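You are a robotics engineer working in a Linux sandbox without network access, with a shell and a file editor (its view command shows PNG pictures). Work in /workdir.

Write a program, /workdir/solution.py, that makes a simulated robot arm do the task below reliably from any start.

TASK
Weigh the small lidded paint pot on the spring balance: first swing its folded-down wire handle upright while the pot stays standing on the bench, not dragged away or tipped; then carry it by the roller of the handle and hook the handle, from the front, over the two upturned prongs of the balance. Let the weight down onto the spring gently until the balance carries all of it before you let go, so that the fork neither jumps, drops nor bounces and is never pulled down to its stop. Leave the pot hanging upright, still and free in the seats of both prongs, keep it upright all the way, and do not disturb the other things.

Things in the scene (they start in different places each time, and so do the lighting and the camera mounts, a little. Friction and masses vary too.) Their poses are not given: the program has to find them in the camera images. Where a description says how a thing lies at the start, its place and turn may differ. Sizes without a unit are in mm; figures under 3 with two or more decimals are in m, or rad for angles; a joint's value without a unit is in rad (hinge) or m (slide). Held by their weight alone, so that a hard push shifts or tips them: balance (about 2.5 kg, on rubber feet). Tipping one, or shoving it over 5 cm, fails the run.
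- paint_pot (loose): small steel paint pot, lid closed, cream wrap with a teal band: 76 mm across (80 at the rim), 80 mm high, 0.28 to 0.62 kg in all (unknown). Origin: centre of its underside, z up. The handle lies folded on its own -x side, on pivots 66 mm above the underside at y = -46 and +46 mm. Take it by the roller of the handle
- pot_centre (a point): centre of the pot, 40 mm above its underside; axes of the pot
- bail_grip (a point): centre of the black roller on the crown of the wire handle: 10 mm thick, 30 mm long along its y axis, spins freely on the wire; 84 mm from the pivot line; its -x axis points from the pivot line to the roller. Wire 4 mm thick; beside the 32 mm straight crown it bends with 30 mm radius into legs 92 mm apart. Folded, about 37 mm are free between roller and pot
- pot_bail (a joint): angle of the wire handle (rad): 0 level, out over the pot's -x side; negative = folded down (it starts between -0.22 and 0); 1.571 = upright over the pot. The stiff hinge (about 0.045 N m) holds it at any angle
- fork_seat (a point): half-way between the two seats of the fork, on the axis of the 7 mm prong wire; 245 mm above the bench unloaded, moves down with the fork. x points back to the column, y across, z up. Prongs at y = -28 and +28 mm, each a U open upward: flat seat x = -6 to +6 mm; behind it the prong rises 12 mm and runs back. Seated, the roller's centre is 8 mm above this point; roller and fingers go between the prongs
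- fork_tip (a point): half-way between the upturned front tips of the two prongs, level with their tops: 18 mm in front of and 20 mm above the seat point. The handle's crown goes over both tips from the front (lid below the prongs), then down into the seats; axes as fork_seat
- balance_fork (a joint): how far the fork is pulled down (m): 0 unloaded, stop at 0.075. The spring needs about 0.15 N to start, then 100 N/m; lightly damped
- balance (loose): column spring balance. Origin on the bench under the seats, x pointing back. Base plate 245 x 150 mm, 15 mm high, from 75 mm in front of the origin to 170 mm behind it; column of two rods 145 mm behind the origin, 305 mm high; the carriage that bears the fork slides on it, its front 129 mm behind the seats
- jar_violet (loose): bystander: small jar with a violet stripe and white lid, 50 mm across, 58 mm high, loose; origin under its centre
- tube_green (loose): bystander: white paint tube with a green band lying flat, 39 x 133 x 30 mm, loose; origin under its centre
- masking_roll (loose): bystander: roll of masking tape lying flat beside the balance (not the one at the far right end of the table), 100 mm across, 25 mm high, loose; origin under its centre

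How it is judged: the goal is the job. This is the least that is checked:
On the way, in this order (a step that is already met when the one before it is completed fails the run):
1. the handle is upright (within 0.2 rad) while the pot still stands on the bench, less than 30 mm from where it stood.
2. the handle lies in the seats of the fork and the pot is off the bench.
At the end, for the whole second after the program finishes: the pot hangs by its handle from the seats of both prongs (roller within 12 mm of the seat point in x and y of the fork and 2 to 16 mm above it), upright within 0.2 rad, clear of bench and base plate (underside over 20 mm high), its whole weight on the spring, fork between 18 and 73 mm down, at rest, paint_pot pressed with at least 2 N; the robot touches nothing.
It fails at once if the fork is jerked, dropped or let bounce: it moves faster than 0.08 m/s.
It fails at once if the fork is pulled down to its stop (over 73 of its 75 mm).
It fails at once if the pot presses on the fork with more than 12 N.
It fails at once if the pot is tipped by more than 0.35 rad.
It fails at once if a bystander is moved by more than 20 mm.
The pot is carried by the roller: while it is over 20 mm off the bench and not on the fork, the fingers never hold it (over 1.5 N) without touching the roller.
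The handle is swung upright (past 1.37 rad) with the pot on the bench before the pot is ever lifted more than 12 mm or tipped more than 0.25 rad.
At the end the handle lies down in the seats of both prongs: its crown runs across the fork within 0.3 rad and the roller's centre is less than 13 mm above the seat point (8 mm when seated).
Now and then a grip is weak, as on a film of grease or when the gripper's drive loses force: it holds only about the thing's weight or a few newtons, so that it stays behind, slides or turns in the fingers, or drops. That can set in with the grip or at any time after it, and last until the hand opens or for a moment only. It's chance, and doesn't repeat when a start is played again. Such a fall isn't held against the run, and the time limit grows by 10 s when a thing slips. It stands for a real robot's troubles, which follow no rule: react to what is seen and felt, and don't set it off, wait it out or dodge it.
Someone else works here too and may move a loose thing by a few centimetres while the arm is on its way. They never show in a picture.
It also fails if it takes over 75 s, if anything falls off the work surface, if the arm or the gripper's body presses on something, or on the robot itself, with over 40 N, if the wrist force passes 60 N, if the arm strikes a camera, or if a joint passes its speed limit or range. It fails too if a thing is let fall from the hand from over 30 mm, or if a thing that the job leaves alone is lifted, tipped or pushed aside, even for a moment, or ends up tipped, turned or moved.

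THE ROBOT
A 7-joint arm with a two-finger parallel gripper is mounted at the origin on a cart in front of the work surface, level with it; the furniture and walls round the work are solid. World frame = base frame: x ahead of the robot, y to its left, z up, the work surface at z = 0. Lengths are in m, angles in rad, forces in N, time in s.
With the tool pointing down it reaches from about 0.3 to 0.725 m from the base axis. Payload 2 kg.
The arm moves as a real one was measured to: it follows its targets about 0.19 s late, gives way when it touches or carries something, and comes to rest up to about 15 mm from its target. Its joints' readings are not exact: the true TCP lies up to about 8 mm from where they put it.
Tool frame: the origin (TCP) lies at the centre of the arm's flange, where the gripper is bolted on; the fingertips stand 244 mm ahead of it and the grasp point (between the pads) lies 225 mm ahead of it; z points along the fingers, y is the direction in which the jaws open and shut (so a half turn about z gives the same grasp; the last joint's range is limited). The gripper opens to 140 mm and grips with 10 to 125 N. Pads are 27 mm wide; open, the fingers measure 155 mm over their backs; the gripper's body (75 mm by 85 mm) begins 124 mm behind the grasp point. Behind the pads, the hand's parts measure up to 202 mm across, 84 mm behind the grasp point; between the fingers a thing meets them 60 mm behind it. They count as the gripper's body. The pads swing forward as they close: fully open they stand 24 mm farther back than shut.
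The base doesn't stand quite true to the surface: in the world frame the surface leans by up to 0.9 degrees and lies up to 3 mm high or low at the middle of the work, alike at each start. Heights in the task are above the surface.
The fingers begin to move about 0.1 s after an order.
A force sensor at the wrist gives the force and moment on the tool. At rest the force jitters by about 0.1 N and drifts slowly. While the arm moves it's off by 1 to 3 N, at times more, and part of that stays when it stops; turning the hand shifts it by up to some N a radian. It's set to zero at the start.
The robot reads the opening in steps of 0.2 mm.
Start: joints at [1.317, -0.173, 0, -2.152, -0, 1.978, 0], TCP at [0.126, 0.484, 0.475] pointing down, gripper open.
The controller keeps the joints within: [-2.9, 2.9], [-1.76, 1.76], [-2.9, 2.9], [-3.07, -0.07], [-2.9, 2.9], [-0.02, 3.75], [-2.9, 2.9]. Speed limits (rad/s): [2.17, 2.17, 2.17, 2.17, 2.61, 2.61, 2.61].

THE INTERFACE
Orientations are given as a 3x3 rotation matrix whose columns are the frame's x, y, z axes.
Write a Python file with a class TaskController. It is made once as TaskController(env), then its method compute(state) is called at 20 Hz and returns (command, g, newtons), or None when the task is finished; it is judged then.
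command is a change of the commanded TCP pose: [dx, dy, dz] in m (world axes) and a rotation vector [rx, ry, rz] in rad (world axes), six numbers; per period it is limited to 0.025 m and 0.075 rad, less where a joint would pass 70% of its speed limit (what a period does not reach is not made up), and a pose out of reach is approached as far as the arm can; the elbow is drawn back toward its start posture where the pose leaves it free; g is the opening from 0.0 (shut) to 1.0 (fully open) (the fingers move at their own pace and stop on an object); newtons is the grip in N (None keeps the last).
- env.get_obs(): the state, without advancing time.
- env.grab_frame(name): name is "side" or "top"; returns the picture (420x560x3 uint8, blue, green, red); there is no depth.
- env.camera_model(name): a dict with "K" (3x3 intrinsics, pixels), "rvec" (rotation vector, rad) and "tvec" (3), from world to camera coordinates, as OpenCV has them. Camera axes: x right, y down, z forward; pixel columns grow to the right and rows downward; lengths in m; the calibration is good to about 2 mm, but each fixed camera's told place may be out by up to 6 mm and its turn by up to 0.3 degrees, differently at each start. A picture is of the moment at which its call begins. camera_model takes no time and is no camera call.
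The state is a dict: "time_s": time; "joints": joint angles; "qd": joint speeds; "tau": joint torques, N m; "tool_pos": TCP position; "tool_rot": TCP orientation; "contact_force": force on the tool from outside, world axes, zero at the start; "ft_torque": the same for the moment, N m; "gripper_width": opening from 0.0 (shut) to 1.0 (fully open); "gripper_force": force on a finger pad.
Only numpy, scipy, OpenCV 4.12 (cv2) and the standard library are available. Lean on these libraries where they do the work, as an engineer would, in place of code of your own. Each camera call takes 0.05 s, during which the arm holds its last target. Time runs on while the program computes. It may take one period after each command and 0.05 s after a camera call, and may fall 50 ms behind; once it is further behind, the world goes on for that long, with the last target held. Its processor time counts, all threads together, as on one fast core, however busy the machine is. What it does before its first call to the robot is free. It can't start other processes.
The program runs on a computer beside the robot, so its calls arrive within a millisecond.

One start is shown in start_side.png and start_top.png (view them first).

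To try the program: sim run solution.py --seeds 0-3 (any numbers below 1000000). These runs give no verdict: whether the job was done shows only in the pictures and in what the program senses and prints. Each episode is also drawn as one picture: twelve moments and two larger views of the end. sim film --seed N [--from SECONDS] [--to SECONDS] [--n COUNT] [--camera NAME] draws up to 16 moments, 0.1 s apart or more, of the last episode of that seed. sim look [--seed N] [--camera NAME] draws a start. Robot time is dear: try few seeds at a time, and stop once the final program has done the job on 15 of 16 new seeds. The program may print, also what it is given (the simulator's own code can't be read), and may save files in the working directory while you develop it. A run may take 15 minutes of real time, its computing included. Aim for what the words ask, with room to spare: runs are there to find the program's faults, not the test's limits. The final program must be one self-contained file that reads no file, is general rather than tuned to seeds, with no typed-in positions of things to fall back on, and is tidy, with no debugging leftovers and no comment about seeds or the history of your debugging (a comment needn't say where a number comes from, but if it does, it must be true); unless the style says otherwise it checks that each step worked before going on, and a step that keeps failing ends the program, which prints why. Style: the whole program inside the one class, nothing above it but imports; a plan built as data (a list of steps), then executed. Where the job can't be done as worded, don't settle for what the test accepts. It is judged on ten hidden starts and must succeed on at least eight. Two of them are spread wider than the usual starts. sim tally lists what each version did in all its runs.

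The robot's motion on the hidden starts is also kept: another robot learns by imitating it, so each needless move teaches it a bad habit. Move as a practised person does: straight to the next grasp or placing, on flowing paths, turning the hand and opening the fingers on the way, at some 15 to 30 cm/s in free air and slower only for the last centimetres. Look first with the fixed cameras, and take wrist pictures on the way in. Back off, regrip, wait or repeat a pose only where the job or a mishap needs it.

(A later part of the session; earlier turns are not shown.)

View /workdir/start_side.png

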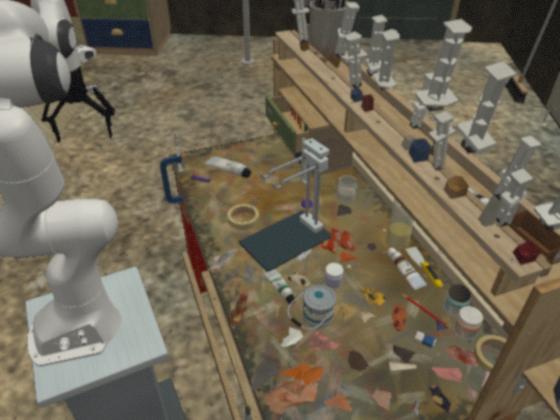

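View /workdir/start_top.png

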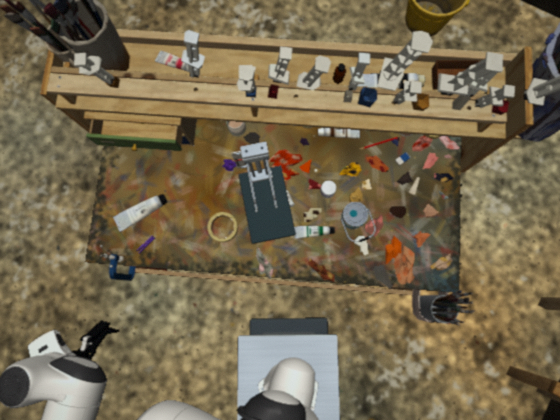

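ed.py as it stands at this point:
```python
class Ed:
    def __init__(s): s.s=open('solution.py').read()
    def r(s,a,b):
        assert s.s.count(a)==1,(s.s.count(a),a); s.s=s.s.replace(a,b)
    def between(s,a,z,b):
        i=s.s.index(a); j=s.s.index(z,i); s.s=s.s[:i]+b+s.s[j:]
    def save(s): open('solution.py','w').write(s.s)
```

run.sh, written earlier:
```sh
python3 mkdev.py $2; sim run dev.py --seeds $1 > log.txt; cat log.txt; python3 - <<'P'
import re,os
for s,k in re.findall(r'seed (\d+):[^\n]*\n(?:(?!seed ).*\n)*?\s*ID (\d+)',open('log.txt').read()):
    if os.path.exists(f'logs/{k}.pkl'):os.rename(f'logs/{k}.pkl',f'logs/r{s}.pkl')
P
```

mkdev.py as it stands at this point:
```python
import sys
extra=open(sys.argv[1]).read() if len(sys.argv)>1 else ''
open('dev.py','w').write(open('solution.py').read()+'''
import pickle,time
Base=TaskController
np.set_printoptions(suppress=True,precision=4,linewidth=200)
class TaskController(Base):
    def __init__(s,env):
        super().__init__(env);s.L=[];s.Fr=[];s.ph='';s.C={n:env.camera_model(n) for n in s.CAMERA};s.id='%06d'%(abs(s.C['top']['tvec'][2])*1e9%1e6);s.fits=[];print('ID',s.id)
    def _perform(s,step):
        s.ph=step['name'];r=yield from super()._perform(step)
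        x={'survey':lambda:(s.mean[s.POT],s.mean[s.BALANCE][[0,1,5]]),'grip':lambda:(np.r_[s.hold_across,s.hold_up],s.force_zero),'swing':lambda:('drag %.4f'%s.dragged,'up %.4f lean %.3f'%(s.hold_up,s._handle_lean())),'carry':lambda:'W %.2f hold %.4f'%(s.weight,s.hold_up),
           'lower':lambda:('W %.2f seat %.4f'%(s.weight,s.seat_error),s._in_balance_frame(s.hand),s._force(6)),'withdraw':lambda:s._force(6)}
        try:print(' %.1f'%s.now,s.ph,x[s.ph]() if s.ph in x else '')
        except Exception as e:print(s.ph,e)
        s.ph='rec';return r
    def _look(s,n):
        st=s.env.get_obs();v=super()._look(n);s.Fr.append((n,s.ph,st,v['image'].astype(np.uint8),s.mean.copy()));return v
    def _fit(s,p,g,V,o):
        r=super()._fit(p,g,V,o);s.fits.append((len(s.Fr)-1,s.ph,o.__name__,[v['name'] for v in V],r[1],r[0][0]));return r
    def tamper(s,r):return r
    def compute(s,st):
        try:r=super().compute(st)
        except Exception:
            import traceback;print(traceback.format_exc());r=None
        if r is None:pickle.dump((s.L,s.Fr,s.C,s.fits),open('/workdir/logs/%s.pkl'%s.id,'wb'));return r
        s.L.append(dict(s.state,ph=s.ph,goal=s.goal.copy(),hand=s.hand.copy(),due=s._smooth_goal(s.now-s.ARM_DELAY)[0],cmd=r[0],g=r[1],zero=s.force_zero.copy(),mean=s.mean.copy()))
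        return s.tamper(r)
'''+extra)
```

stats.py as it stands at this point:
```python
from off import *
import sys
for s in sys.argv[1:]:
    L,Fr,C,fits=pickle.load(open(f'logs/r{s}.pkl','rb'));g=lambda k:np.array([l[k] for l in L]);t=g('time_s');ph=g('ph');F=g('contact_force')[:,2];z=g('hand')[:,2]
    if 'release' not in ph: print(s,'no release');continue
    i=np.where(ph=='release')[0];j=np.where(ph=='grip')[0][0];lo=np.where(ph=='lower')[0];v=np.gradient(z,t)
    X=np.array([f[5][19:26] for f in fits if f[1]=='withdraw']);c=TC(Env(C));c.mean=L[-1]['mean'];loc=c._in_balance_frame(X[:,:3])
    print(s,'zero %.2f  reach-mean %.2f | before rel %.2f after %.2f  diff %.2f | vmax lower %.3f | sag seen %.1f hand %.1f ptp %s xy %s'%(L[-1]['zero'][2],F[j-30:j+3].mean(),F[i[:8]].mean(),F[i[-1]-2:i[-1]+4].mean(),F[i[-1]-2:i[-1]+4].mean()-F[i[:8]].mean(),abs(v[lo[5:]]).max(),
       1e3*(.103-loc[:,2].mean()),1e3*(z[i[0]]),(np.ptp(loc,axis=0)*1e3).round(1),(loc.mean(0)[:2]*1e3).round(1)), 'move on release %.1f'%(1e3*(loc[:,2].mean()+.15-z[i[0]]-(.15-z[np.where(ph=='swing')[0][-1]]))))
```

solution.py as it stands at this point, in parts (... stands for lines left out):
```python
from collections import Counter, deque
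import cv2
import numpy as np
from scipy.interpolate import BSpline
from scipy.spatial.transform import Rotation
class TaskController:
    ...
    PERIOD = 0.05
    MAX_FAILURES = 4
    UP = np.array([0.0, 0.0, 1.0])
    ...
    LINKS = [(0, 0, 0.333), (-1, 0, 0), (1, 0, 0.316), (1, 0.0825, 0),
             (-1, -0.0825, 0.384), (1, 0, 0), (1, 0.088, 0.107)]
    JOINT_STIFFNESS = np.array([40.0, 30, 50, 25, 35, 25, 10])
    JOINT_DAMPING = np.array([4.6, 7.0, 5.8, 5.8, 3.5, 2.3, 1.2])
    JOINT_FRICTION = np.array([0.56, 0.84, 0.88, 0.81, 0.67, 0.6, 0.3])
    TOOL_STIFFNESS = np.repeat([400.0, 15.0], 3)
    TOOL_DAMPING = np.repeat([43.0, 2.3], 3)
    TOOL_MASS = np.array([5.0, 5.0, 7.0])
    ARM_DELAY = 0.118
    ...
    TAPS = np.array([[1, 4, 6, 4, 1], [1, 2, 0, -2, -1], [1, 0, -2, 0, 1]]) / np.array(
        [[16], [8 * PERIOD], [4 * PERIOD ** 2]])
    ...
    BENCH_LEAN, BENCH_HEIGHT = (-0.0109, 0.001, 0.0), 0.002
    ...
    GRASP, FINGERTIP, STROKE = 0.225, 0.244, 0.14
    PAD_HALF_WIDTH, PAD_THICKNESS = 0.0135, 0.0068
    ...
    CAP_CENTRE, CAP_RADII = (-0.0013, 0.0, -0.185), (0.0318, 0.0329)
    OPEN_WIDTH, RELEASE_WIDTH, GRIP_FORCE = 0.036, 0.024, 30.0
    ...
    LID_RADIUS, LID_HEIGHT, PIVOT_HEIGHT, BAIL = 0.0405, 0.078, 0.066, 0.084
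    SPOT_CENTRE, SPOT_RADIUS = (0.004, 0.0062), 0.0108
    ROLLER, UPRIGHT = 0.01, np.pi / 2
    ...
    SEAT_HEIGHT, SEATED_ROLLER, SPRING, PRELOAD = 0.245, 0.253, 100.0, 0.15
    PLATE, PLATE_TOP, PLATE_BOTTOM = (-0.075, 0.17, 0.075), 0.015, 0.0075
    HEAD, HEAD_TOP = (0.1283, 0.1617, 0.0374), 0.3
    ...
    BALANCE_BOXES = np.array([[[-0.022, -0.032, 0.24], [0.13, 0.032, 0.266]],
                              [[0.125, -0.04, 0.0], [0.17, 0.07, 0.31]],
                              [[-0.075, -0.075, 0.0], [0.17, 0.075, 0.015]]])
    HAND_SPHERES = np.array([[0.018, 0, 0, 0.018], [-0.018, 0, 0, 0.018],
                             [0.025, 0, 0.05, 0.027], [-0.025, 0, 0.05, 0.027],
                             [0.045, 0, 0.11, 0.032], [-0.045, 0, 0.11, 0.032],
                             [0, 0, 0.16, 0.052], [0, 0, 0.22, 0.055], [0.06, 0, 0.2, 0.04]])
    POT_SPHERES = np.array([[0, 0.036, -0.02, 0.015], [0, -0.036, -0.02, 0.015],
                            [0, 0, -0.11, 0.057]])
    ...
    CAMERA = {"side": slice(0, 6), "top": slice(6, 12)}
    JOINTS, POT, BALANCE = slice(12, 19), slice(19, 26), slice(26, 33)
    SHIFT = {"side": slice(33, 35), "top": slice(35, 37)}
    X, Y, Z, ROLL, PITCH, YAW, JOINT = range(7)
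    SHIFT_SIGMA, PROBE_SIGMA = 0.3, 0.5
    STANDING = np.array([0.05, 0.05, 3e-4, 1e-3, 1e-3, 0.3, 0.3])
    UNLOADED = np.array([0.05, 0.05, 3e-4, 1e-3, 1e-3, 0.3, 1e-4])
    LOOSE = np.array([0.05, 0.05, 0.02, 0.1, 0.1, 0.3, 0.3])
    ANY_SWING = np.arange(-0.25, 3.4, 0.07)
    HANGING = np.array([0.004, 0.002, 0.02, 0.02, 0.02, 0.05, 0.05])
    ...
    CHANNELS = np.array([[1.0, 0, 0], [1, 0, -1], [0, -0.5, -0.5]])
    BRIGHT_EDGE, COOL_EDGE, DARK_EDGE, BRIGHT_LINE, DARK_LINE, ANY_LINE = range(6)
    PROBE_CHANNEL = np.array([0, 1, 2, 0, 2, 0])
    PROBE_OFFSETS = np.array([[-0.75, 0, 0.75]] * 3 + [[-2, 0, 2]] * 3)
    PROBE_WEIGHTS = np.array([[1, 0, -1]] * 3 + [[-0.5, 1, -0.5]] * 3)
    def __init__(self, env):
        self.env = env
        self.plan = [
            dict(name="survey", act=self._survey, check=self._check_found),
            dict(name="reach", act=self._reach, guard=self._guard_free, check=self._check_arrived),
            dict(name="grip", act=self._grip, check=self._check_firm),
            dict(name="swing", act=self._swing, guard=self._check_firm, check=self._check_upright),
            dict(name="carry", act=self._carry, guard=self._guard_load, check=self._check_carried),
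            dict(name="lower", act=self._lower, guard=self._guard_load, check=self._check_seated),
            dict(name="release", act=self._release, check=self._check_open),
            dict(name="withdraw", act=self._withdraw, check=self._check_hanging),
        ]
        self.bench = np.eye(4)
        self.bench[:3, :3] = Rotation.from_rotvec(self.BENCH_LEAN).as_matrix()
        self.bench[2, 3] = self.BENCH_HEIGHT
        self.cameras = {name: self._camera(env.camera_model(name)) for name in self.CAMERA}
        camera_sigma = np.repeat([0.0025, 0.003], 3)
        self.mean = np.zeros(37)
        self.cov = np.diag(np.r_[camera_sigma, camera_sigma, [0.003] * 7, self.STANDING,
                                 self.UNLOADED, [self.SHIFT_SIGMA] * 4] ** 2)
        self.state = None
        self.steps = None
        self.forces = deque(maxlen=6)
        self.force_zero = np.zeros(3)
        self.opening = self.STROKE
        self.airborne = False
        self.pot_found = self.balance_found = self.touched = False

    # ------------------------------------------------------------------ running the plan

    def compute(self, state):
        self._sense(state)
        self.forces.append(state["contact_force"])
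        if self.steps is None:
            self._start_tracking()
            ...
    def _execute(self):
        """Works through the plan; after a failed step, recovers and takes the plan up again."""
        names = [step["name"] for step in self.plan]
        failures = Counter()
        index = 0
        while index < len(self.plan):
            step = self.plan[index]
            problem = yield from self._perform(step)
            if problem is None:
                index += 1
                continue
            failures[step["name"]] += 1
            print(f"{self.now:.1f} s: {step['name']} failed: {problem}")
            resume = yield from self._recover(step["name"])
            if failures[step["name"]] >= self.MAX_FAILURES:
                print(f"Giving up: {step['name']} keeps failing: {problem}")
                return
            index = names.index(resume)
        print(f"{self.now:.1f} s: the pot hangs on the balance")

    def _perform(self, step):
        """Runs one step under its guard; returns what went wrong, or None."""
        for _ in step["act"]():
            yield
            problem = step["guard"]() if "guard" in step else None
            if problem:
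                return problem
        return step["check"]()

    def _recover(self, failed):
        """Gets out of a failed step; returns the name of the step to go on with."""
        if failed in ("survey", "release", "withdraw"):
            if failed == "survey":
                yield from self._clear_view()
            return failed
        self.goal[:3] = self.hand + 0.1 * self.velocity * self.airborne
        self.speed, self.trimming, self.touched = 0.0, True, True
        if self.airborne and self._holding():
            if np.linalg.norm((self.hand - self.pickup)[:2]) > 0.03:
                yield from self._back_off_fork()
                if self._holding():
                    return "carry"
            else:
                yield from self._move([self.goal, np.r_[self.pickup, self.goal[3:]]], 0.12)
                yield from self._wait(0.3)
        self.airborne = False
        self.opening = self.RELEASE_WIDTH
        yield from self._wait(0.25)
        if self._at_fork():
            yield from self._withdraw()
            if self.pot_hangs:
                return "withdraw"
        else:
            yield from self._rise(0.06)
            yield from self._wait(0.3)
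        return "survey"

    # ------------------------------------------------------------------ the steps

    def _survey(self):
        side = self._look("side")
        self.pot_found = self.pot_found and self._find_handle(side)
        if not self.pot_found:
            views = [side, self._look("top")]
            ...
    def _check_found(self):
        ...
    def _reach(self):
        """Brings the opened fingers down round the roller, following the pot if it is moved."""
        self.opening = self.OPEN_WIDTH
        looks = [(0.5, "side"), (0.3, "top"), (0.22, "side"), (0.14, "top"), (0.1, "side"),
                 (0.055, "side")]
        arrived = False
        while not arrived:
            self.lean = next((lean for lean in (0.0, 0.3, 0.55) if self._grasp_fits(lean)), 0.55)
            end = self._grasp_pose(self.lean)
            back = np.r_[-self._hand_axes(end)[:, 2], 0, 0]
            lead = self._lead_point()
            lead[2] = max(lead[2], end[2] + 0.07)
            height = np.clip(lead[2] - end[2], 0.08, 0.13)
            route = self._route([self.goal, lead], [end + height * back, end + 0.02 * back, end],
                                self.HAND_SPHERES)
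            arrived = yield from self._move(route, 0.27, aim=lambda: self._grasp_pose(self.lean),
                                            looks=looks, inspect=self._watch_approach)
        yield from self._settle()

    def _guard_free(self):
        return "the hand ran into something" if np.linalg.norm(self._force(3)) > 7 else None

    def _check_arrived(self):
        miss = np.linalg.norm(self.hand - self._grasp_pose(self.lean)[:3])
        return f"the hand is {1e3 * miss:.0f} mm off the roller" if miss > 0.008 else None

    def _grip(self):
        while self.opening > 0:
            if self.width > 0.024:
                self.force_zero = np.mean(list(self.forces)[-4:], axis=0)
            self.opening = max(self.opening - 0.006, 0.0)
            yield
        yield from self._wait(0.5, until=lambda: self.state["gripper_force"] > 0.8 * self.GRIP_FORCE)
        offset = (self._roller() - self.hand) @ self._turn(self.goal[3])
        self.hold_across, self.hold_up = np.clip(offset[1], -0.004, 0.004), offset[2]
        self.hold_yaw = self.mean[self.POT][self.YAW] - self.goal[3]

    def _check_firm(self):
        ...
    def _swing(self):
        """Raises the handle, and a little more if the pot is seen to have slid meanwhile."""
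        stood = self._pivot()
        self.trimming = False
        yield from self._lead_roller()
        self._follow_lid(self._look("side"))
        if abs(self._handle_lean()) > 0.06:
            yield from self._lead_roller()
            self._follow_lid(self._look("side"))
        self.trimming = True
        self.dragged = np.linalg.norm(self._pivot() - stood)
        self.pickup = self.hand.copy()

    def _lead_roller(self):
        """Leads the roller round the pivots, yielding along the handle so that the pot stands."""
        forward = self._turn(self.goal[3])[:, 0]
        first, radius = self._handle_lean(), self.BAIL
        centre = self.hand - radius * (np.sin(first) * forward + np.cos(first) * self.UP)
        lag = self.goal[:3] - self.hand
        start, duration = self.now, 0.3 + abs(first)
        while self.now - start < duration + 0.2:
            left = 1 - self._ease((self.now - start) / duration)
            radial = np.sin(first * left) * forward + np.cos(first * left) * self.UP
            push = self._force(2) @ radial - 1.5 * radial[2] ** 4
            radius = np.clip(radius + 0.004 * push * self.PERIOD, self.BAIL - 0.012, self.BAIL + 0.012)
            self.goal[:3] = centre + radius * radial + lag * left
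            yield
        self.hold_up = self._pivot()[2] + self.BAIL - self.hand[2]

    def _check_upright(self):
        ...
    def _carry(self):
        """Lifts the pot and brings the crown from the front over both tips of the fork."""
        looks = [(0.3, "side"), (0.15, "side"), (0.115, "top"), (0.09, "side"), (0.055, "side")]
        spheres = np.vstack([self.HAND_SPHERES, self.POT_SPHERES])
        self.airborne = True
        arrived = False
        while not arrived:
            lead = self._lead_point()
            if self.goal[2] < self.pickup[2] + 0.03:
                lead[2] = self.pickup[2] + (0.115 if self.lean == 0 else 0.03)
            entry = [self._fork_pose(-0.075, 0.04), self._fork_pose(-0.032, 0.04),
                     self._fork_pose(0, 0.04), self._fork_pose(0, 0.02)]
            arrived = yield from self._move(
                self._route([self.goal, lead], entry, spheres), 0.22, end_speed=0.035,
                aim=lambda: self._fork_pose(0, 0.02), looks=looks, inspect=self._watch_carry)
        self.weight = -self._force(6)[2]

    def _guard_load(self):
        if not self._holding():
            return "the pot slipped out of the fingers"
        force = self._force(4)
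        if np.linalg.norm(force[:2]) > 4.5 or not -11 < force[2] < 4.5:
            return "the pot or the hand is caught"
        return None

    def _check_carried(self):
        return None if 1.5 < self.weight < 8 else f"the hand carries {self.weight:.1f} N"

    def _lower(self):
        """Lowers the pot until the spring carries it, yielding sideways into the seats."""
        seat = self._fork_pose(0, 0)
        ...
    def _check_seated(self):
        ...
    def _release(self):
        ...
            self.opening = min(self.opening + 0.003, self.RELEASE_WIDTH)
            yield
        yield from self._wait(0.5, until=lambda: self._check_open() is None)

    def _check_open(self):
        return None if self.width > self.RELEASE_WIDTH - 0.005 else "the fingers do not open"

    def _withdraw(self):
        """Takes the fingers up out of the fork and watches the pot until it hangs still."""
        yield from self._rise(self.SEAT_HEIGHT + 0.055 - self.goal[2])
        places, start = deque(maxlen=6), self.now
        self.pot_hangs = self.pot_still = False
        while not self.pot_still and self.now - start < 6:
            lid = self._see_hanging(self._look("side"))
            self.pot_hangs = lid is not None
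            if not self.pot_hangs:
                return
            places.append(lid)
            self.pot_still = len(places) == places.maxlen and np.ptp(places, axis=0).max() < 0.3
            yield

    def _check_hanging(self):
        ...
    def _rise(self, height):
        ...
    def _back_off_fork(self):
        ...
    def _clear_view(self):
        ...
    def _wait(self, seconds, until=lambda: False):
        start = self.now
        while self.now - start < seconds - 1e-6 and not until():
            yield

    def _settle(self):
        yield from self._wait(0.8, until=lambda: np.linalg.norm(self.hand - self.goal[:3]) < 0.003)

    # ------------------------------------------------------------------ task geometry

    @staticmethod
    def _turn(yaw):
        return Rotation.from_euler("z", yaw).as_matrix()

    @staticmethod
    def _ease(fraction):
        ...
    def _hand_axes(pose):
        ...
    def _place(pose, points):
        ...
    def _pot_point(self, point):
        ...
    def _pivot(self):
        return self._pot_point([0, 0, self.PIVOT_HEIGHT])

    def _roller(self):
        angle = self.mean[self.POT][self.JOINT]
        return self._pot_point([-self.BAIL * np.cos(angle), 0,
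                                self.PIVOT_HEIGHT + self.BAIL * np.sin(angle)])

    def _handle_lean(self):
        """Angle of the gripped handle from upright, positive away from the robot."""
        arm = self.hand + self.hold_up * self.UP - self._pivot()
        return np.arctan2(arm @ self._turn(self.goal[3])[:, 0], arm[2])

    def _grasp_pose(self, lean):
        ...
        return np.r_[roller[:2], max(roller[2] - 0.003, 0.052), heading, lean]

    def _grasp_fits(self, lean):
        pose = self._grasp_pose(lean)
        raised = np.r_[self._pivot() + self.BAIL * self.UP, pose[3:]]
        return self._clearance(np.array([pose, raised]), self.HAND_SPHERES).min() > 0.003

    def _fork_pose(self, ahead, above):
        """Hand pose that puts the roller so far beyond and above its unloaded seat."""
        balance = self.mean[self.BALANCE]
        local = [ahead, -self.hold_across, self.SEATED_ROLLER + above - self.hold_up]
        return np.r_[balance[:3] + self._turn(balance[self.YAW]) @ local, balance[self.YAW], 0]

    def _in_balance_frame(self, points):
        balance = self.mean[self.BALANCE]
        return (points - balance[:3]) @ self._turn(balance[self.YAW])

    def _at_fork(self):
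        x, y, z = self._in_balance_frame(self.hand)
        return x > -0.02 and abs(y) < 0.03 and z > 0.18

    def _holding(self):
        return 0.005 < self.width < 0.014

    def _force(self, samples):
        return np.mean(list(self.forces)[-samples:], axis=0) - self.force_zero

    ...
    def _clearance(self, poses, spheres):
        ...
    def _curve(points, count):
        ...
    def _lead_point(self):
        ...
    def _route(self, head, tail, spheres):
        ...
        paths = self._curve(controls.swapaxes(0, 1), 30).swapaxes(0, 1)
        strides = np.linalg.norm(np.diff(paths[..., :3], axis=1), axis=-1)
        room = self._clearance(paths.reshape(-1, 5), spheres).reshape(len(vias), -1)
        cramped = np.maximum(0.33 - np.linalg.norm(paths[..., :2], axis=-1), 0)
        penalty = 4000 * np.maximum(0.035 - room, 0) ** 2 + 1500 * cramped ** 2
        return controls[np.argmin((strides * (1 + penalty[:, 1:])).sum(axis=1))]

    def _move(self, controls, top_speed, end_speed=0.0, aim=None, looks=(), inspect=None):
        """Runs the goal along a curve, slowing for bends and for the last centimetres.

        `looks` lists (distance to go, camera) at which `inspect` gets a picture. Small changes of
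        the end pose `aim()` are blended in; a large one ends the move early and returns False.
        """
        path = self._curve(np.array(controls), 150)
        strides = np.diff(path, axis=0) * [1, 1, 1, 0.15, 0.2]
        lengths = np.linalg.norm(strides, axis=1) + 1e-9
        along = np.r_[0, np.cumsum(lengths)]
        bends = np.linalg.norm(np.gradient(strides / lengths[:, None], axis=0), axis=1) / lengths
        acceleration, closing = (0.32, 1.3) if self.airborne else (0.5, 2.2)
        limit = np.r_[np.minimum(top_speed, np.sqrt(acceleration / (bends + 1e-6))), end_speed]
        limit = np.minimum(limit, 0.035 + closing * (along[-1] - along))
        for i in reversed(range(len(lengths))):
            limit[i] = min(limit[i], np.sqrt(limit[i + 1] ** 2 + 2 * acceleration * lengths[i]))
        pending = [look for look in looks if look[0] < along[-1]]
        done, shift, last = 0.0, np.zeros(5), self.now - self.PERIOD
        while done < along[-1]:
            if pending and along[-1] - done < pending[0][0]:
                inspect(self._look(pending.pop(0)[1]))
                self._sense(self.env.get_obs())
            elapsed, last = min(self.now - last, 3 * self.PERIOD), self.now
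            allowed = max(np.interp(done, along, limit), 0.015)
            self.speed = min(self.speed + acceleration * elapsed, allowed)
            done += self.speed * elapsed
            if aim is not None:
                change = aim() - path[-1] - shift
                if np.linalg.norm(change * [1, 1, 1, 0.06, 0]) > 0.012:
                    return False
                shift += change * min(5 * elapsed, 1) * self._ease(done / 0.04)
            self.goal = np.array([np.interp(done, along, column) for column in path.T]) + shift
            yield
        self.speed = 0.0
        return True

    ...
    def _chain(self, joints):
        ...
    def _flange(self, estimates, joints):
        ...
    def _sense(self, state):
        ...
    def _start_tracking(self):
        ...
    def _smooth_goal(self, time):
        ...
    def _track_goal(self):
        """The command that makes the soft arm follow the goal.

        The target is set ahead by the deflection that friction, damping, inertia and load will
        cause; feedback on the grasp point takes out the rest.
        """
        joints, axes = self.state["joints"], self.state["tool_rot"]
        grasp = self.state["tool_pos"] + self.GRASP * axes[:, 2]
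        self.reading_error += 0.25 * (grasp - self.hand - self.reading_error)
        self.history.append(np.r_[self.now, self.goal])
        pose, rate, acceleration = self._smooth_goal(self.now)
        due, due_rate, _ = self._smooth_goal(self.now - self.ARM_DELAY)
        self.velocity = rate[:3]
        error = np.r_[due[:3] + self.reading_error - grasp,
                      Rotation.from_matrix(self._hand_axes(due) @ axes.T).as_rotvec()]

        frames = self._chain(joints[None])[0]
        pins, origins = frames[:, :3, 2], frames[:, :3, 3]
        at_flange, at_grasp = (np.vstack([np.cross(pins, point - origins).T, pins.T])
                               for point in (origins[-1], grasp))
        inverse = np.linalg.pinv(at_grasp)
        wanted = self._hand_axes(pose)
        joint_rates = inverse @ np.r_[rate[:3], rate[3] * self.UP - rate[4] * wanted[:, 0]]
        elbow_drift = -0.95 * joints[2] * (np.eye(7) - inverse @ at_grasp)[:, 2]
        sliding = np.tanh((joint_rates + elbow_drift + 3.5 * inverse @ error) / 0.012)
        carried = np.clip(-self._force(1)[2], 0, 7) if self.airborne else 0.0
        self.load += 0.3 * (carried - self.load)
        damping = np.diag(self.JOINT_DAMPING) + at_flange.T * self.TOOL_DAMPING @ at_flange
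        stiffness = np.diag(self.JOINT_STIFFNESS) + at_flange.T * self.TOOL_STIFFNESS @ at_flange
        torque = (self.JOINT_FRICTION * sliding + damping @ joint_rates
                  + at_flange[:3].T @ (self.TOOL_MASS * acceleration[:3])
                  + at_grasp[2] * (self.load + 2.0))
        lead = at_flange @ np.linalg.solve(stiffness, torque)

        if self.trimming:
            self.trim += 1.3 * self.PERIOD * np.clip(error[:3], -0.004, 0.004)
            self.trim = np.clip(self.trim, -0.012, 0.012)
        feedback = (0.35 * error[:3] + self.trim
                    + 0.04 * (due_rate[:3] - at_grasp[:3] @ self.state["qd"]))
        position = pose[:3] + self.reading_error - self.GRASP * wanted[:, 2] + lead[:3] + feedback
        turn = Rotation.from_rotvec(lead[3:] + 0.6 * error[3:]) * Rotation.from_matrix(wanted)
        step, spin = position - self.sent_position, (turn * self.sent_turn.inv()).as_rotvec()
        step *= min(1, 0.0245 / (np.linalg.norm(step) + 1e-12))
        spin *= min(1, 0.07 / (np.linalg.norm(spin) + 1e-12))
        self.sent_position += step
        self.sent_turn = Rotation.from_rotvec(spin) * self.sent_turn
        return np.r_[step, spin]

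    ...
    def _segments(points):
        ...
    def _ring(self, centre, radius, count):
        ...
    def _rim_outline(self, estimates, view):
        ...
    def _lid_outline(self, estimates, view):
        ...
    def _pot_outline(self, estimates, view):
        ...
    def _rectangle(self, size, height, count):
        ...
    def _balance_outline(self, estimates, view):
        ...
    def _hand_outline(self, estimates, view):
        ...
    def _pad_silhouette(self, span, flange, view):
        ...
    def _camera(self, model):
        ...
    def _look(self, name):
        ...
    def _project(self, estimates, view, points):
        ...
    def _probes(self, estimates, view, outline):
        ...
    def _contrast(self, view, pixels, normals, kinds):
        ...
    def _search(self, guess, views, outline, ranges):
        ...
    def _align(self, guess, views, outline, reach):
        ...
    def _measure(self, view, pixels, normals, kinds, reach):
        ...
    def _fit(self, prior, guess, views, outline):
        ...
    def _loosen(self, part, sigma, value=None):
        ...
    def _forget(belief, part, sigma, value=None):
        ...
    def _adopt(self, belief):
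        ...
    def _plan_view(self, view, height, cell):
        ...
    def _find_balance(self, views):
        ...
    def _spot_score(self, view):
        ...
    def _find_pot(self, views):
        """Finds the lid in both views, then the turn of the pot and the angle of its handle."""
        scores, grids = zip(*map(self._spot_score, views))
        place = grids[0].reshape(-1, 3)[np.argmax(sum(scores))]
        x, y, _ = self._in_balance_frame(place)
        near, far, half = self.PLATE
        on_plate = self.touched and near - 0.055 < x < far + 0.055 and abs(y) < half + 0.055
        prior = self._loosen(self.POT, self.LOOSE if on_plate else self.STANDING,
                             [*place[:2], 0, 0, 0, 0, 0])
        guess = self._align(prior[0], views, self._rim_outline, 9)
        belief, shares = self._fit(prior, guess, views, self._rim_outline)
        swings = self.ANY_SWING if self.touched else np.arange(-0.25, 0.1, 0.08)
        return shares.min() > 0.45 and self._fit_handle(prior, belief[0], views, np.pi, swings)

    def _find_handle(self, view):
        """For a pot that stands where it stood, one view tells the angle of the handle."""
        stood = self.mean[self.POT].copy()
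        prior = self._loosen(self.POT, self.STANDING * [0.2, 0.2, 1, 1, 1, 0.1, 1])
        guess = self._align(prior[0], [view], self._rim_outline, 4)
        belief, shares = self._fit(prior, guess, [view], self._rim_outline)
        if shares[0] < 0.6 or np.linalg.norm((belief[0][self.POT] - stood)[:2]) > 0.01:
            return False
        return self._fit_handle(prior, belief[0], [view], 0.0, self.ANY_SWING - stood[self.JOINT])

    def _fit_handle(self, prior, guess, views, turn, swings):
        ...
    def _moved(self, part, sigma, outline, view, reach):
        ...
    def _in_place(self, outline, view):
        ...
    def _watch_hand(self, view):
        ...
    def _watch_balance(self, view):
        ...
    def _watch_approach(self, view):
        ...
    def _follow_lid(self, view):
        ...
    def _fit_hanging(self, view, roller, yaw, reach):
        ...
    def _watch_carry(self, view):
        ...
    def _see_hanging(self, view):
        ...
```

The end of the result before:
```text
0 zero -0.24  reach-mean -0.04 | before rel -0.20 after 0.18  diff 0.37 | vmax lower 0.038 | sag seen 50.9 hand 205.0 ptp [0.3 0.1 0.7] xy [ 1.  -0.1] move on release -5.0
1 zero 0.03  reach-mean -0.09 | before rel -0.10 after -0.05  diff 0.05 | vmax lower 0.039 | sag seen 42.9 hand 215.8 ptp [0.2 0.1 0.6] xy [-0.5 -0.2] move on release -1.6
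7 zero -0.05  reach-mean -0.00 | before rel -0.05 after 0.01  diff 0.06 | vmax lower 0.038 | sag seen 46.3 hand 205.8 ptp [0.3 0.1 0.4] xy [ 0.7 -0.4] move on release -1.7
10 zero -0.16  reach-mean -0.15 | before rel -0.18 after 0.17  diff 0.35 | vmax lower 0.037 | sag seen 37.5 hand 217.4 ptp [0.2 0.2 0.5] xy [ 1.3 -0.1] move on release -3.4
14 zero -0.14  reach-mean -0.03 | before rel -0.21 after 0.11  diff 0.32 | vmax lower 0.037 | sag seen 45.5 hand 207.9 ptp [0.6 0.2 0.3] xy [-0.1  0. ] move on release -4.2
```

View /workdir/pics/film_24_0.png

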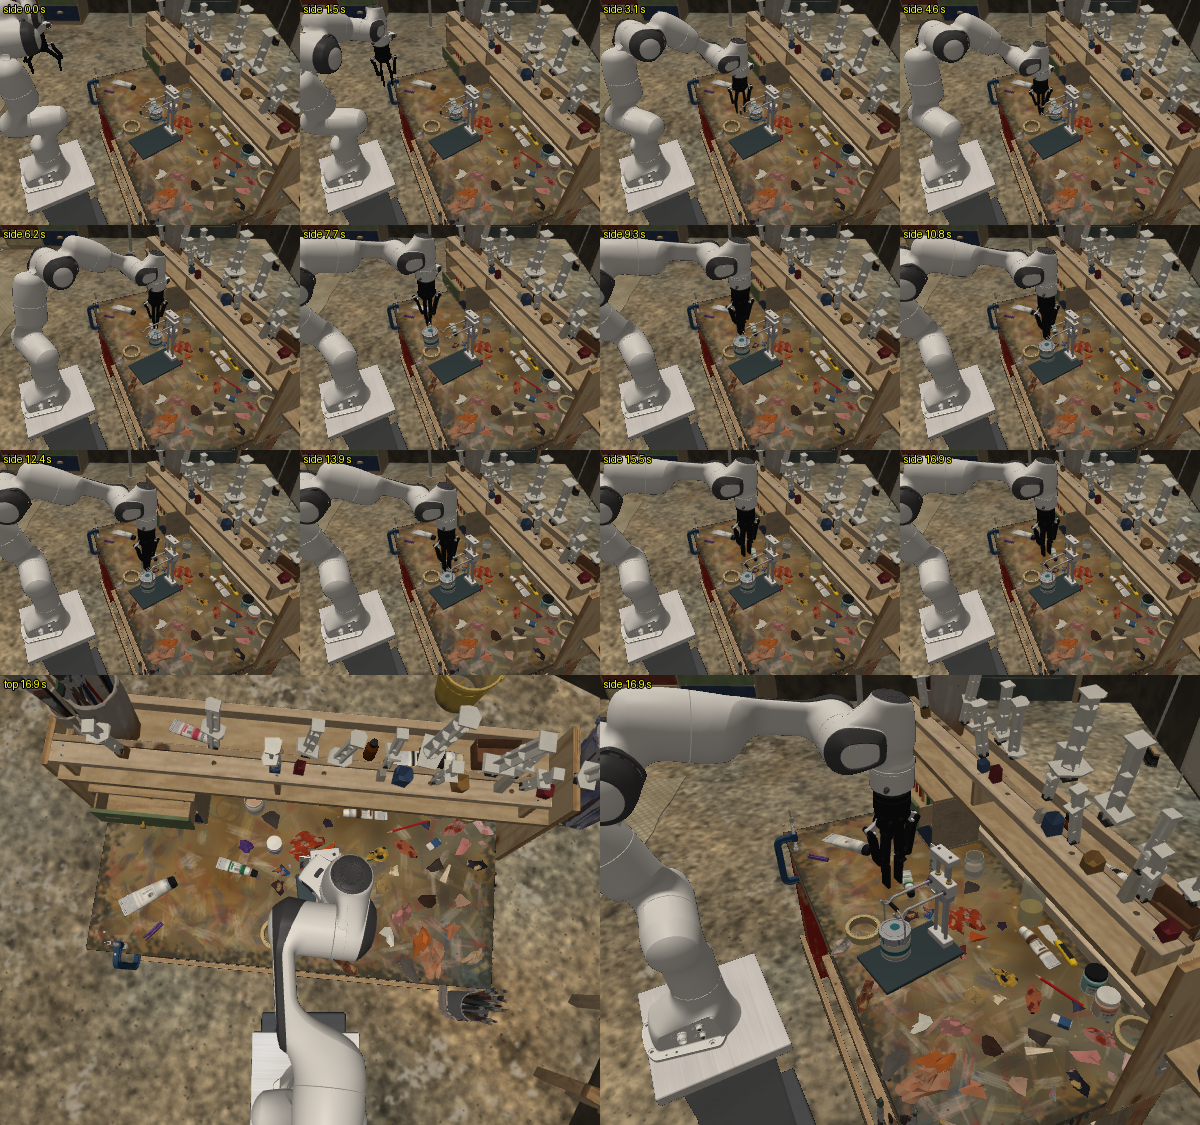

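```bash
cd /workdir; python3 - <<'E'
from ed import Ed
e=Ed()
e.between("        self.plan = [","        self.bench = np.eye(4)",'''        # Each step acts, under a guard asked every period, and is then checked. A guard or check
        # returns what is wrong, or None. A remedy returns the name of the step to go on with.
        self.plan = [
            dict(name="survey", act=self._survey, check=self._check_found, remedy=self._clear_view),
            dict(name="reach", act=self._reach, guard=self._guard_free, check=self._check_arrived,
                 remedy=self._let_go),
            dict(name="grip", act=self._grip, check=self._check_firm, remedy=self._let_go),
            dict(name="swing", act=self._swing, guard=self._check_firm, check=self._check_upright,
                 remedy=self._let_go),
            dict(name="carry", act=self._carry, guard=self._guard_load, check=self._check_carried,
                 remedy=self._back_out),
            dict(name="lower", act=self._lower, guard=self._guard_load, check=self._check_seated,
                 remedy=self._back_out),
            dict(name="release", act=self._release, check=self._check_open),
            dict(name="withdraw", act=self._withdraw, check=self._guard_free),
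            dict(name="verify", act=self._verify, check=self._check_hanging, remedy=self._look_again),
        ]
''')
e.between("        self.state = None\n","    # ------------------------------------------------------------------ running",'''        self.steps = None
        self.forces = deque(maxlen=6)
        self.opening = self.STROKE
        self.pot_found = self.balance_found = self.pot_hangs = self.pot_still = False
        self.disturbed = False  # after a mishap the pot and its handle may stand anyhow
        self.airborne = False
        self.lean = 0.0
        # How the pot sits in the hand: its turn from the jaws' heading, and the roller's offset.
        self.hold_yaw = self.hold_across = self.hold_up = 0.0
        self.pickup = None
        self.dragged = self.weight = self.seat_error = 0.0

''')
e.between("            resume = yield from self._recover","        print(f\"{self.now:.1f} s: the pot hangs",'''            if failures[step["name"]] >= self.MAX_FAILURES:
                print(f"Giving up: {step['name']} keeps failing: {problem}")
                return
            self.goal[:3] = self.hand + 0.1 * self.velocity * self.airborne
            self.speed, self.trimming = 0.0, True
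            if "remedy" in step:
                index = names.index((yield from step["remedy"]()))
''')
e.between("    def _recover(self, failed):","    # ------------------------------------------------------------------ the steps","")
e.between("        looks = [(0.5, \"side\")","    def _guard_free",'''        looks = [(0.5, "side"), (0.3, "top"), (0.22, "side"), (0.14, "top"), (0.1, "side"),
                 (0.05, "side"), (0.004, "side")]
        arrived = False
        while not arrived:
            self._choose_grasp()
            end = self._grasp_pose()
            back = np.r_[-self._hand_axes(end)[:, 2], 0, 0]
            lead = self._lead_point()
            lead[2] = max(lead[2], end[2] + 0.07)
            height = np.clip(lead[2] - end[2], 0.08, 0.13)
            route = self._route([self.goal, lead], [end + height * back, end + 0.02 * back, end],
                                self.HAND_SPHERES)
            arrived = yield from self._move(route, 0.27, closing=2.2, aim=self._grasp_pose,
                                            looks=looks, inspect=self._watch_approach)
        self.goal = self._grasp_pose()
        yield from self._wait(0.8, until=lambda: np.linalg.norm(self.hand - self.goal[:3]) < 0.003)

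''')
e.r("self._grasp_pose(self.lean)[:3]","self._grasp_pose()[:3]")
e.r('''            if self.width > 0.024:
                self.force_zero = np.mean(list(self.forces)[-4:], axis=0)
''','')
e.r("        self.hold_yaw = self.mean[self.POT][self.YAW] - self.goal[3]\n","")
e.r(" - self.force_zero","")
e.r('''        forward = self._turn(self.goal[3])[:, 0]
        first, radius = self._handle_lean(), self.BAIL
        centre = self.hand - radius * (np.sin(first) * forward + np.cos(first) * self.UP)
''','''        forward, up = self._swing_plane()
        first, radius = self._handle_lean(), self.BAIL
        centre = self.hand - radius * (np.sin(first) * forward + np.cos(first) * up)
''')
e.r("np.cos(first * left) * self.UP","np.cos(first * left) * up")
e.r("        self.hold_up = self._pivot()[2] + self.BAIL - self.hand[2]","        self.hold_up = (self._pivot() + self.BAIL * up - self.hand)[2]")
e.between("    def _handle_lean(self):","    def _fork_pose",'''    def _swing_plane(self):
        """The pot's axes in the plane of the swing: along the jaws' heading, and upward."""
        axes = Rotation.from_euler("xyz", self.mean[self.POT][3:6]).as_matrix()
        return axes[:, 0] * np.cos(self.hold_yaw), axes[:, 2]

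    def _handle_lean(self):
        """Angle of the gripped handle from upright."""
        forward, up = self._swing_plane()
        arm = self.hand + self.hold_up * self.UP - self._pivot()
        return np.arctan2(arm @ forward, arm @ up)

    def _choose_grasp(self):
        """Of the two equal grasps takes the one that suits the last joint's range, and leans the
        hand back only if the balance is in its way."""
        roller = self._roller()
        excess = self.mean[self.POT][self.YAW] - np.arctan2(roller[1], roller[0]) - 1.15
        self.hold_yaw = np.pi * np.ceil(excess / np.pi)
        room = {}
        for self.lean in (0.0, 0.3, 0.55):
            pose = self._grasp_pose()
            raised = np.r_[self._pivot() + self.BAIL * self.UP, pose[3:]]
            clearance = self._clearance(np.array([pose, raised]), self.HAND_SPHERES).min()
            room[self.lean] = min(clearance, 0.005)
        self.lean = max(room, key=room.get)

    def _grasp_pose(self):
        """The roller between the pads, the fingertips above anything that lies flat on the bench."""
        x, y, z = self._roller()
        heading = self.mean[self.POT][self.YAW] - self.hold_yaw
        return np.array([x, y, max(z - 0.003, 0.052), heading, self.lean])

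''')
e.r('''            entry = [self._fork_pose(-0.075, 0.04), self._fork_pose(-0.032, 0.04),''','''            entry = [self._fork_pose(-0.068, 0.04), self._fork_pose(-0.03, 0.04),''')
e.r("0.22, end_speed=0.035,","0.22, closing=1.5, end_speed=0.035,")
e.between("    def _guard_load(self):","    def _check_carried",'''    def _guard_load(self):
        force = self._force(4)
        if not self._holding():
            return "the roller slipped out of the fingers"
        if np.linalg.norm(force[:2]) > 4.5 or not -11 < force[2] < 4.5:
            return "the pot or the hand is caught"
        return self._check_firm() if self._over_pickup() else None

''')
e.between("    def _withdraw(self):","    # ------------------------------------------------------------------ task geometry",'''    def _withdraw(self, height=0.07):
        """Draws the open fingers straight back from the roller."""
        back = np.r_[-self._hand_axes(self.goal)[:, 2], 0, 0]
        yield from self._move([self.goal, self.goal + height * back], 0.18)

    def _verify(self):
        """Watches the pot until it hangs still, or until it is plain that it is not there."""
        places, misses, start = deque(maxlen=5), 0, self.now
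        self.pot_still = False
        while not self.pot_still and misses < 4 and self.now - start < 5:
            lid = self._see_hanging(self._look("side"))
            misses = misses + 1 if lid is None else 0
            if lid is not None:
                places.append(lid)
                self.pot_still = len(places) == places.maxlen and np.ptp(places, axis=0).max() < 0.3
            yield
        self.pot_hangs = misses < 4

    def _check_hanging(self):
        if not self.pot_hangs:
            return "the pot is not seen hanging in the seats"
        return None if self.pot_still else "the pot still swings"

    def _wait(self, seconds, until=lambda: False):
        start = self.now
        while self.now - start < seconds - 1e-6 and not until():
            yield

    # ------------------------------------------------------------------ remedies

    def _clear_view(self):
        """Swings the arm to the left, out of both cameras' way."""
        bearing = min(np.arctan2(self.hand[1], self.hand[0]) + 0.65, 1.3)
        end = np.array([0.36 * np.cos(bearing), 0.36 * np.sin(bearing), 0.3, bearing - 0.5, 0])
        yield from self._move(self._route([self.goal], [end], self.HAND_SPHERES), 0.27)
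        yield from self._wait(0.2)
        return "survey"

    def _let_go(self):
        """Opens the hand and takes it off the handle, to see where the pot has got to."""
        self.airborne, self.disturbed, self.opening = False, True, self.RELEASE_WIDTH
        yield from self._wait(0.2)
        if self._at_fork():
            return "withdraw"
        if self.goal[2] < 0.21:
            yield from self._withdraw(min(0.06, 0.22 - self.goal[2]))
        yield from self._wait(0.3)
        return "survey"

    def _back_out(self):
        """Tries the fork again if the pot is well held, else sets it down for a new grip."""
        if self.width > 0.0015:
            if self._at_fork():
                above = np.r_[self.goal[:2], self._fork_pose(0, 0.04)[2], self.goal[3:]]
                yield from self._move([self.goal, above], 0.035)
            if not self._over_pickup():
                away = -0.06 * self._turn(self.mean[self.BALANCE][self.YAW])[:, 0]
                yield from self._move([self.goal, self.goal + np.r_[away, 0, 0]], 0.12)
                self._watch_carry(self._look("side"))
                if self._check_firm() is None:
                    return "carry"
            yield from self._set_down()
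        return (yield from self._let_go())

    def _set_down(self):
        """Puts the pot back where it was picked up."""
        route = [self.goal, self.pickup]
        if not self._over_pickup():
            route = self._route([self.goal], [self.pickup + [0, 0, 0.12, 0, 0], self.pickup],
                                np.vstack([self.HAND_SPHERES, self.POT_SPHERES]))
        for _ in self._move(route, 0.18, closing=2.2):
            yield
            if self.width < 0.0015 or (self.hand[2] < self.pickup[2] + 0.03 and self._force(2)[2] > 0):
                break
        self.goal[:3], self.speed = self.hand, 0.0
        yield from self._wait(0.2)

    def _look_again(self):
        """Gives a swinging pot more time; looks for a missing one on the bench."""
        self.disturbed = True
        yield
        return "verify" if self.pot_hangs else "survey"

''')
e.r("        self.pickup = self.hand.copy()","        self.pickup = np.r_[self.hand, self.goal[3:]]")
e.r('''    def _holding(self):''','''    def _over_pickup(self):
        return np.linalg.norm(self.hand[:2] - self.pickup[:2]) < 0.02 and not self._at_fork()

    def _holding(self):''')
e.r("def _move(self, controls, top_speed, end_speed=0.0, aim=None, looks=(), inspect=None):","def _move(self, controls, top_speed, closing=10.0, end_speed=0.0, aim=None, looks=(),\n              inspect=None):")
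e.r('''        `looks` lists (distance to go, camera) at which `inspect` gets a picture. Small changes of
        the end pose `aim()` are blended in; a large one ends the move early and returns False.
''','''        Near the end, the speed is held to a crawl plus `closing` times the distance to go. `looks`
        lists (distance to go, camera) at which `inspect` gets a picture. Small changes of the end
        pose `aim()` are blended in; a large one ends the move early and returns False.
''')
e.r("acceleration, closing = (0.32, 1.3) if self.airborne else (0.5, 2.2)","acceleration = 0.32 if self.airborne else 0.5")
e.r('''        step *= min(1, 0.0245 / (np.linalg.norm(step) + 1e-12))
        spin *= min(1, 0.07 / (np.linalg.norm(spin) + 1e-12))
''','''        # Stay inside the controller's limits, since it drops whatever exceeds them.
        joint_step = np.linalg.pinv(at_flange) @ np.r_[step, spin] + self.PERIOD * elbow_drift
        excess = max(1, np.linalg.norm(step) / 0.0245, np.linalg.norm(spin) / 0.07,
                     np.abs(joint_step).max() / 0.065)
        step, spin = step / excess, spin / excess
''')
e.between("        x, y, _ = self._in_balance_frame(place)","    def _find_handle",'''        prior = self._loosen(self.POT, self.LOOSE if self.disturbed else self.STANDING,
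                             [*place[:2], 0, 0, 0, 0, 0])
        guess = self._align(prior[0], views, self._rim_outline, 9)
        belief, shares = self._fit(prior, guess, views, self._rim_outline)
        if shares.min() < 0.45 or belief[0][self.POT][self.Z] > 0.03:
            return False
        swings = self.ANY_SWING if self.disturbed else np.arange(-0.25, 0.1, 0.08)
        return self._fit_handle(prior, belief[0], views, np.pi, swings)

''')
e.save()
s=open('mkdev.py').read().replace("(np.r_[s.hold_across,s.hold_up],s.force_zero)","np.r_[s.hold_across,s.hold_up,s.lean,s.hold_yaw]").replace("zero=s.force_zero.copy(),","trim=s.trim.copy(),").replace("'withdraw':lambda:s._force(6)","'verify':lambda:s._force(6)");open('mkdev.py','w').write(s)
s=open('stats.py').read().replace("L[-1]['zero'][2]","F[j:j+4].mean()").replace("f[1]=='withdraw'","f[1]=='verify'");open('stats.py','w').write(s)
E
sh run.sh 20-25 | grep -v drawn; python3 stats.py 20 21 22 23 24 25
```

```text
seed 20: ran (17.12 s, 0.07 s of it while the program computed)
  peaks (forces smoothed over 0.04 s; joint_speed as a share of its limit): {'wrist_N': 6.16, 'joint_speed': 0.28}
  printed:
    ID 249290
     0.2 survey (array([ 0.4362, -0.2494, -0.    , -0.    , -0.    , -0.2171, -0.101 ]), array([0.5578, 0.1977, 0.2441]))
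     4.4 reach 
     4.8 grip [ 0.0011  0.0036  0.     -0.    ]
     7.0 swing ('drag 0.0005', 'up 0.0010 lean 0.020')
     10.9 carry W 4.67 hold 0.0010
     13.4 lower ('W 4.43 seat 0.0008', array([-0.0006, -0.0021,  0.21  ]), array([ 0.0837, -0.1675, -0.0071]))
     14.7 release 
     15.3 withdraw 
     15.8 verify [-0.1123  0.1077  0.4753]
    15.8 s: the pot hangs on the balance
seed 21: ran (15.02 s, 0.07 s of it while the program computed)
  peaks (forces smoothed over 0.04 s; joint_speed as a share of its limit): {'wrist_N': 5.75, 'joint_speed': 0.24}
  printed:
    ID 922710
     0.2 survey (array([ 0.52  ,  0.1617, -0.    ,  0.    , -0.    , -0.233 , -0.0592]), array([ 0.5551, -0.1202, -0.196 ]))
     3.2 reach 
     3.6 grip [-0.0004  0.0032  0.     -0.    ]
     5.7 swing ('drag 0.0011', 'up 0.0014 lean 0.011')
     9.0 carry W 4.40 hold 0.0014
     11.3 lower ('W 4.07 seat -0.0000', array([-0.0002, -0.0002,  0.2141]), array([ 0.0458, -0.5264, -0.1756]))
     12.6 release 
     13.2 withdraw 
     13.7 verify [0.1212 0.041  0.5081]
    13.7 s: the pot hangs on the balance
seed 22: ran (17.27 s, 0.07 s of it while the program computed)
  peaks (forces smoothed over 0.04 s; joint_speed as a share of its limit): {'wrist_N': 7.97, 'joint_speed': 0.34}
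  printed:
    ID 639184
     0.2 survey (array([ 0.5103, -0.1373, -0.    ,  0.    , -0.    ,  0.1934, -0.2016]), array([ 0.5099,  0.1692, -0.0485]))
     4.2 reach 
     4.5 grip [ 0.0009 -0.0023  0.     -0.    ]
     6.8 swing ('drag 0.0011', 'up -0.0027 lean 0.014')
     10.4 carry W 5.88 hold -0.0027
     13.5 lower ('W 5.94 seat 0.0012', array([-0.0003, -0.0011,  0.1994]), array([-0.0067,  0.1457, -0.0364]))
     14.8 release 
     15.5 withdraw 
     16.0 verify [-0.3791 -0.1734  0.6072]
    16.0 s: the pot hangs on the balance
seed 23: ran (15.32 s, 0.07 s of it while the program computed)
  peaks (forces smoothed over 0.04 s; joint_speed as a share of its limit): {'wrist_N': 6.16, 'joint_speed': 0.26}
  printed:
    ID 272087
     0.2 survey (array([ 0.4879,  0.17  , -0.    , -0.0001, -0.    , -0.1942, -0.1002]), array([ 0.4936, -0.1167, -0.1468]))
     3.1 reach 
     3.4 grip [-0.0005  0.0031  0.     -0.    ]
     5.6 swing ('drag 0.0009', 'up 0.0012 lean 0.019')
     8.9 carry W 4.61 hold 0.0012
     11.6 lower ('W 4.47 seat 0.0014', array([-0.0002,  0.0003,  0.2092]), array([0.0516, 0.117 , 0.0749]))
     12.9 release 
     13.5 withdraw 
     14.0 verify [ 0.0161 -0.0962  0.2927]
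    14.0 s: the pot hangs on the balance
seed 24: ran (16.81 s, 0.06 s of it while the program computed)
  peaks (forces smoothed over 0.04 s; joint_speed as a share of its limit): {'wrist_N': 6.8, 'joint_speed': 0.27}
  printed:
    ID 690219
     0.2 survey (array([ 0.4486, -0.2268, -0.0001,  0.    , -0.    , -0.3582, -0.0259]), array([ 0.4871,  0.1097, -0.2098]))
     4.3 reach 
     4.6 grip [ 0.0008  0.0037  0.     -0.    ]
     6.7 swing ('drag 0.0008', 'up 0.0016 lean 0.018')
     10.4 carry W 4.97 hold 0.0016
     13.1 lower ('W 5.07 seat 0.0016', array([ 0.0001, -0.0015,  0.2045]), array([ 0.1869, -0.5506, -0.0744]))
     14.4 release 
     15.0 withdraw 
     15.5 verify [-0.0264  0.1789  0.4887]
    15.5 s: the pot hangs on the balance
seed 25: ran (16.6 s, 0.05 s of it while the program computed)
  peaks (forces smoothed over 0.04 s; joint_speed as a share of its limit): {'wrist_N': 6.73, 'joint_speed': 0.29}
  printed:
    ID 864887
     0.2 survey (array([ 0.5289,  0.1286,  0.    ,  0.    ,  0.    , -0.0366, -0.1756]), array([ 0.4476, -0.1988,  0.1444]))
     3.3 reach 
     3.6 grip [-0.0001 -0.0004  0.     -0.    ]
     5.9 swing ('drag 0.0015', 'up -0.0007 lean 0.013')
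     9.7 carry W 5.17 hold -0.0007
     12.8 lower ('W 4.84 seat -0.0011', array([-0.0002,  0.0003,  0.2064]), array([ 0.1816,  0.0588, -0.0581]))
     14.2 release 
     14.8 withdraw 
     15.3 verify [-0.1517  0.163   0.4713]
    15.3 s: the pot hangs on the balance
6 run
20 zero -0.06  reach-mean 0.20 | before rel 0.07 after -0.00  diff -0.08 | vmax lower 0.038 | sag seen 45.1 hand 210.0 ptp [0.2 0.1 0.3] xy [-0.8  0.1] move on release -3.1
21 zero 0.00  reach-mean -0.09 | before rel -0.05 after 0.17  diff 0.22 | vmax lower 0.039 | sag seen 42.1 hand 214.1 ptp [0.4 0.2 1. ] xy [1.2 0.2] move on release -4.6
22 zero -0.10  reach-mean -0.06 | before rel 0.03 after 0.17  diff 0.14 | vmax lower 0.038 | sag seen 59.4 hand 199.5 ptp [0.4 0.1 0.2] xy [-0.5 -0.2] move on release -3.2
23 zero -0.21  reach-mean 0.15 | before rel 0.14 after 0.16  diff 0.02 | vmax lower 0.037 | sag seen 47.7 hand 209.2 ptp [0.4 0.2 0.7] xy [0.8 0.6] move on release -5.2
24 zero -0.15  reach-mean 0.09 | before rel -0.07 after 0.01  diff 0.08 | vmax lower 0.036 | sag seen 51.0 hand 204.4 ptp [0.2 0.1 0.4] xy [ 0.7 -0.1] move on release -4.1
25 zero -0.06  reach-mean 0.31 | before rel -0.04 after 0.14  diff 0.17 | vmax lower 0.039 | sag seen 49.4 hand 206.3 ptp [0.3 0.1 0.8] xy [0.7 0. ] move on release -2.0
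```

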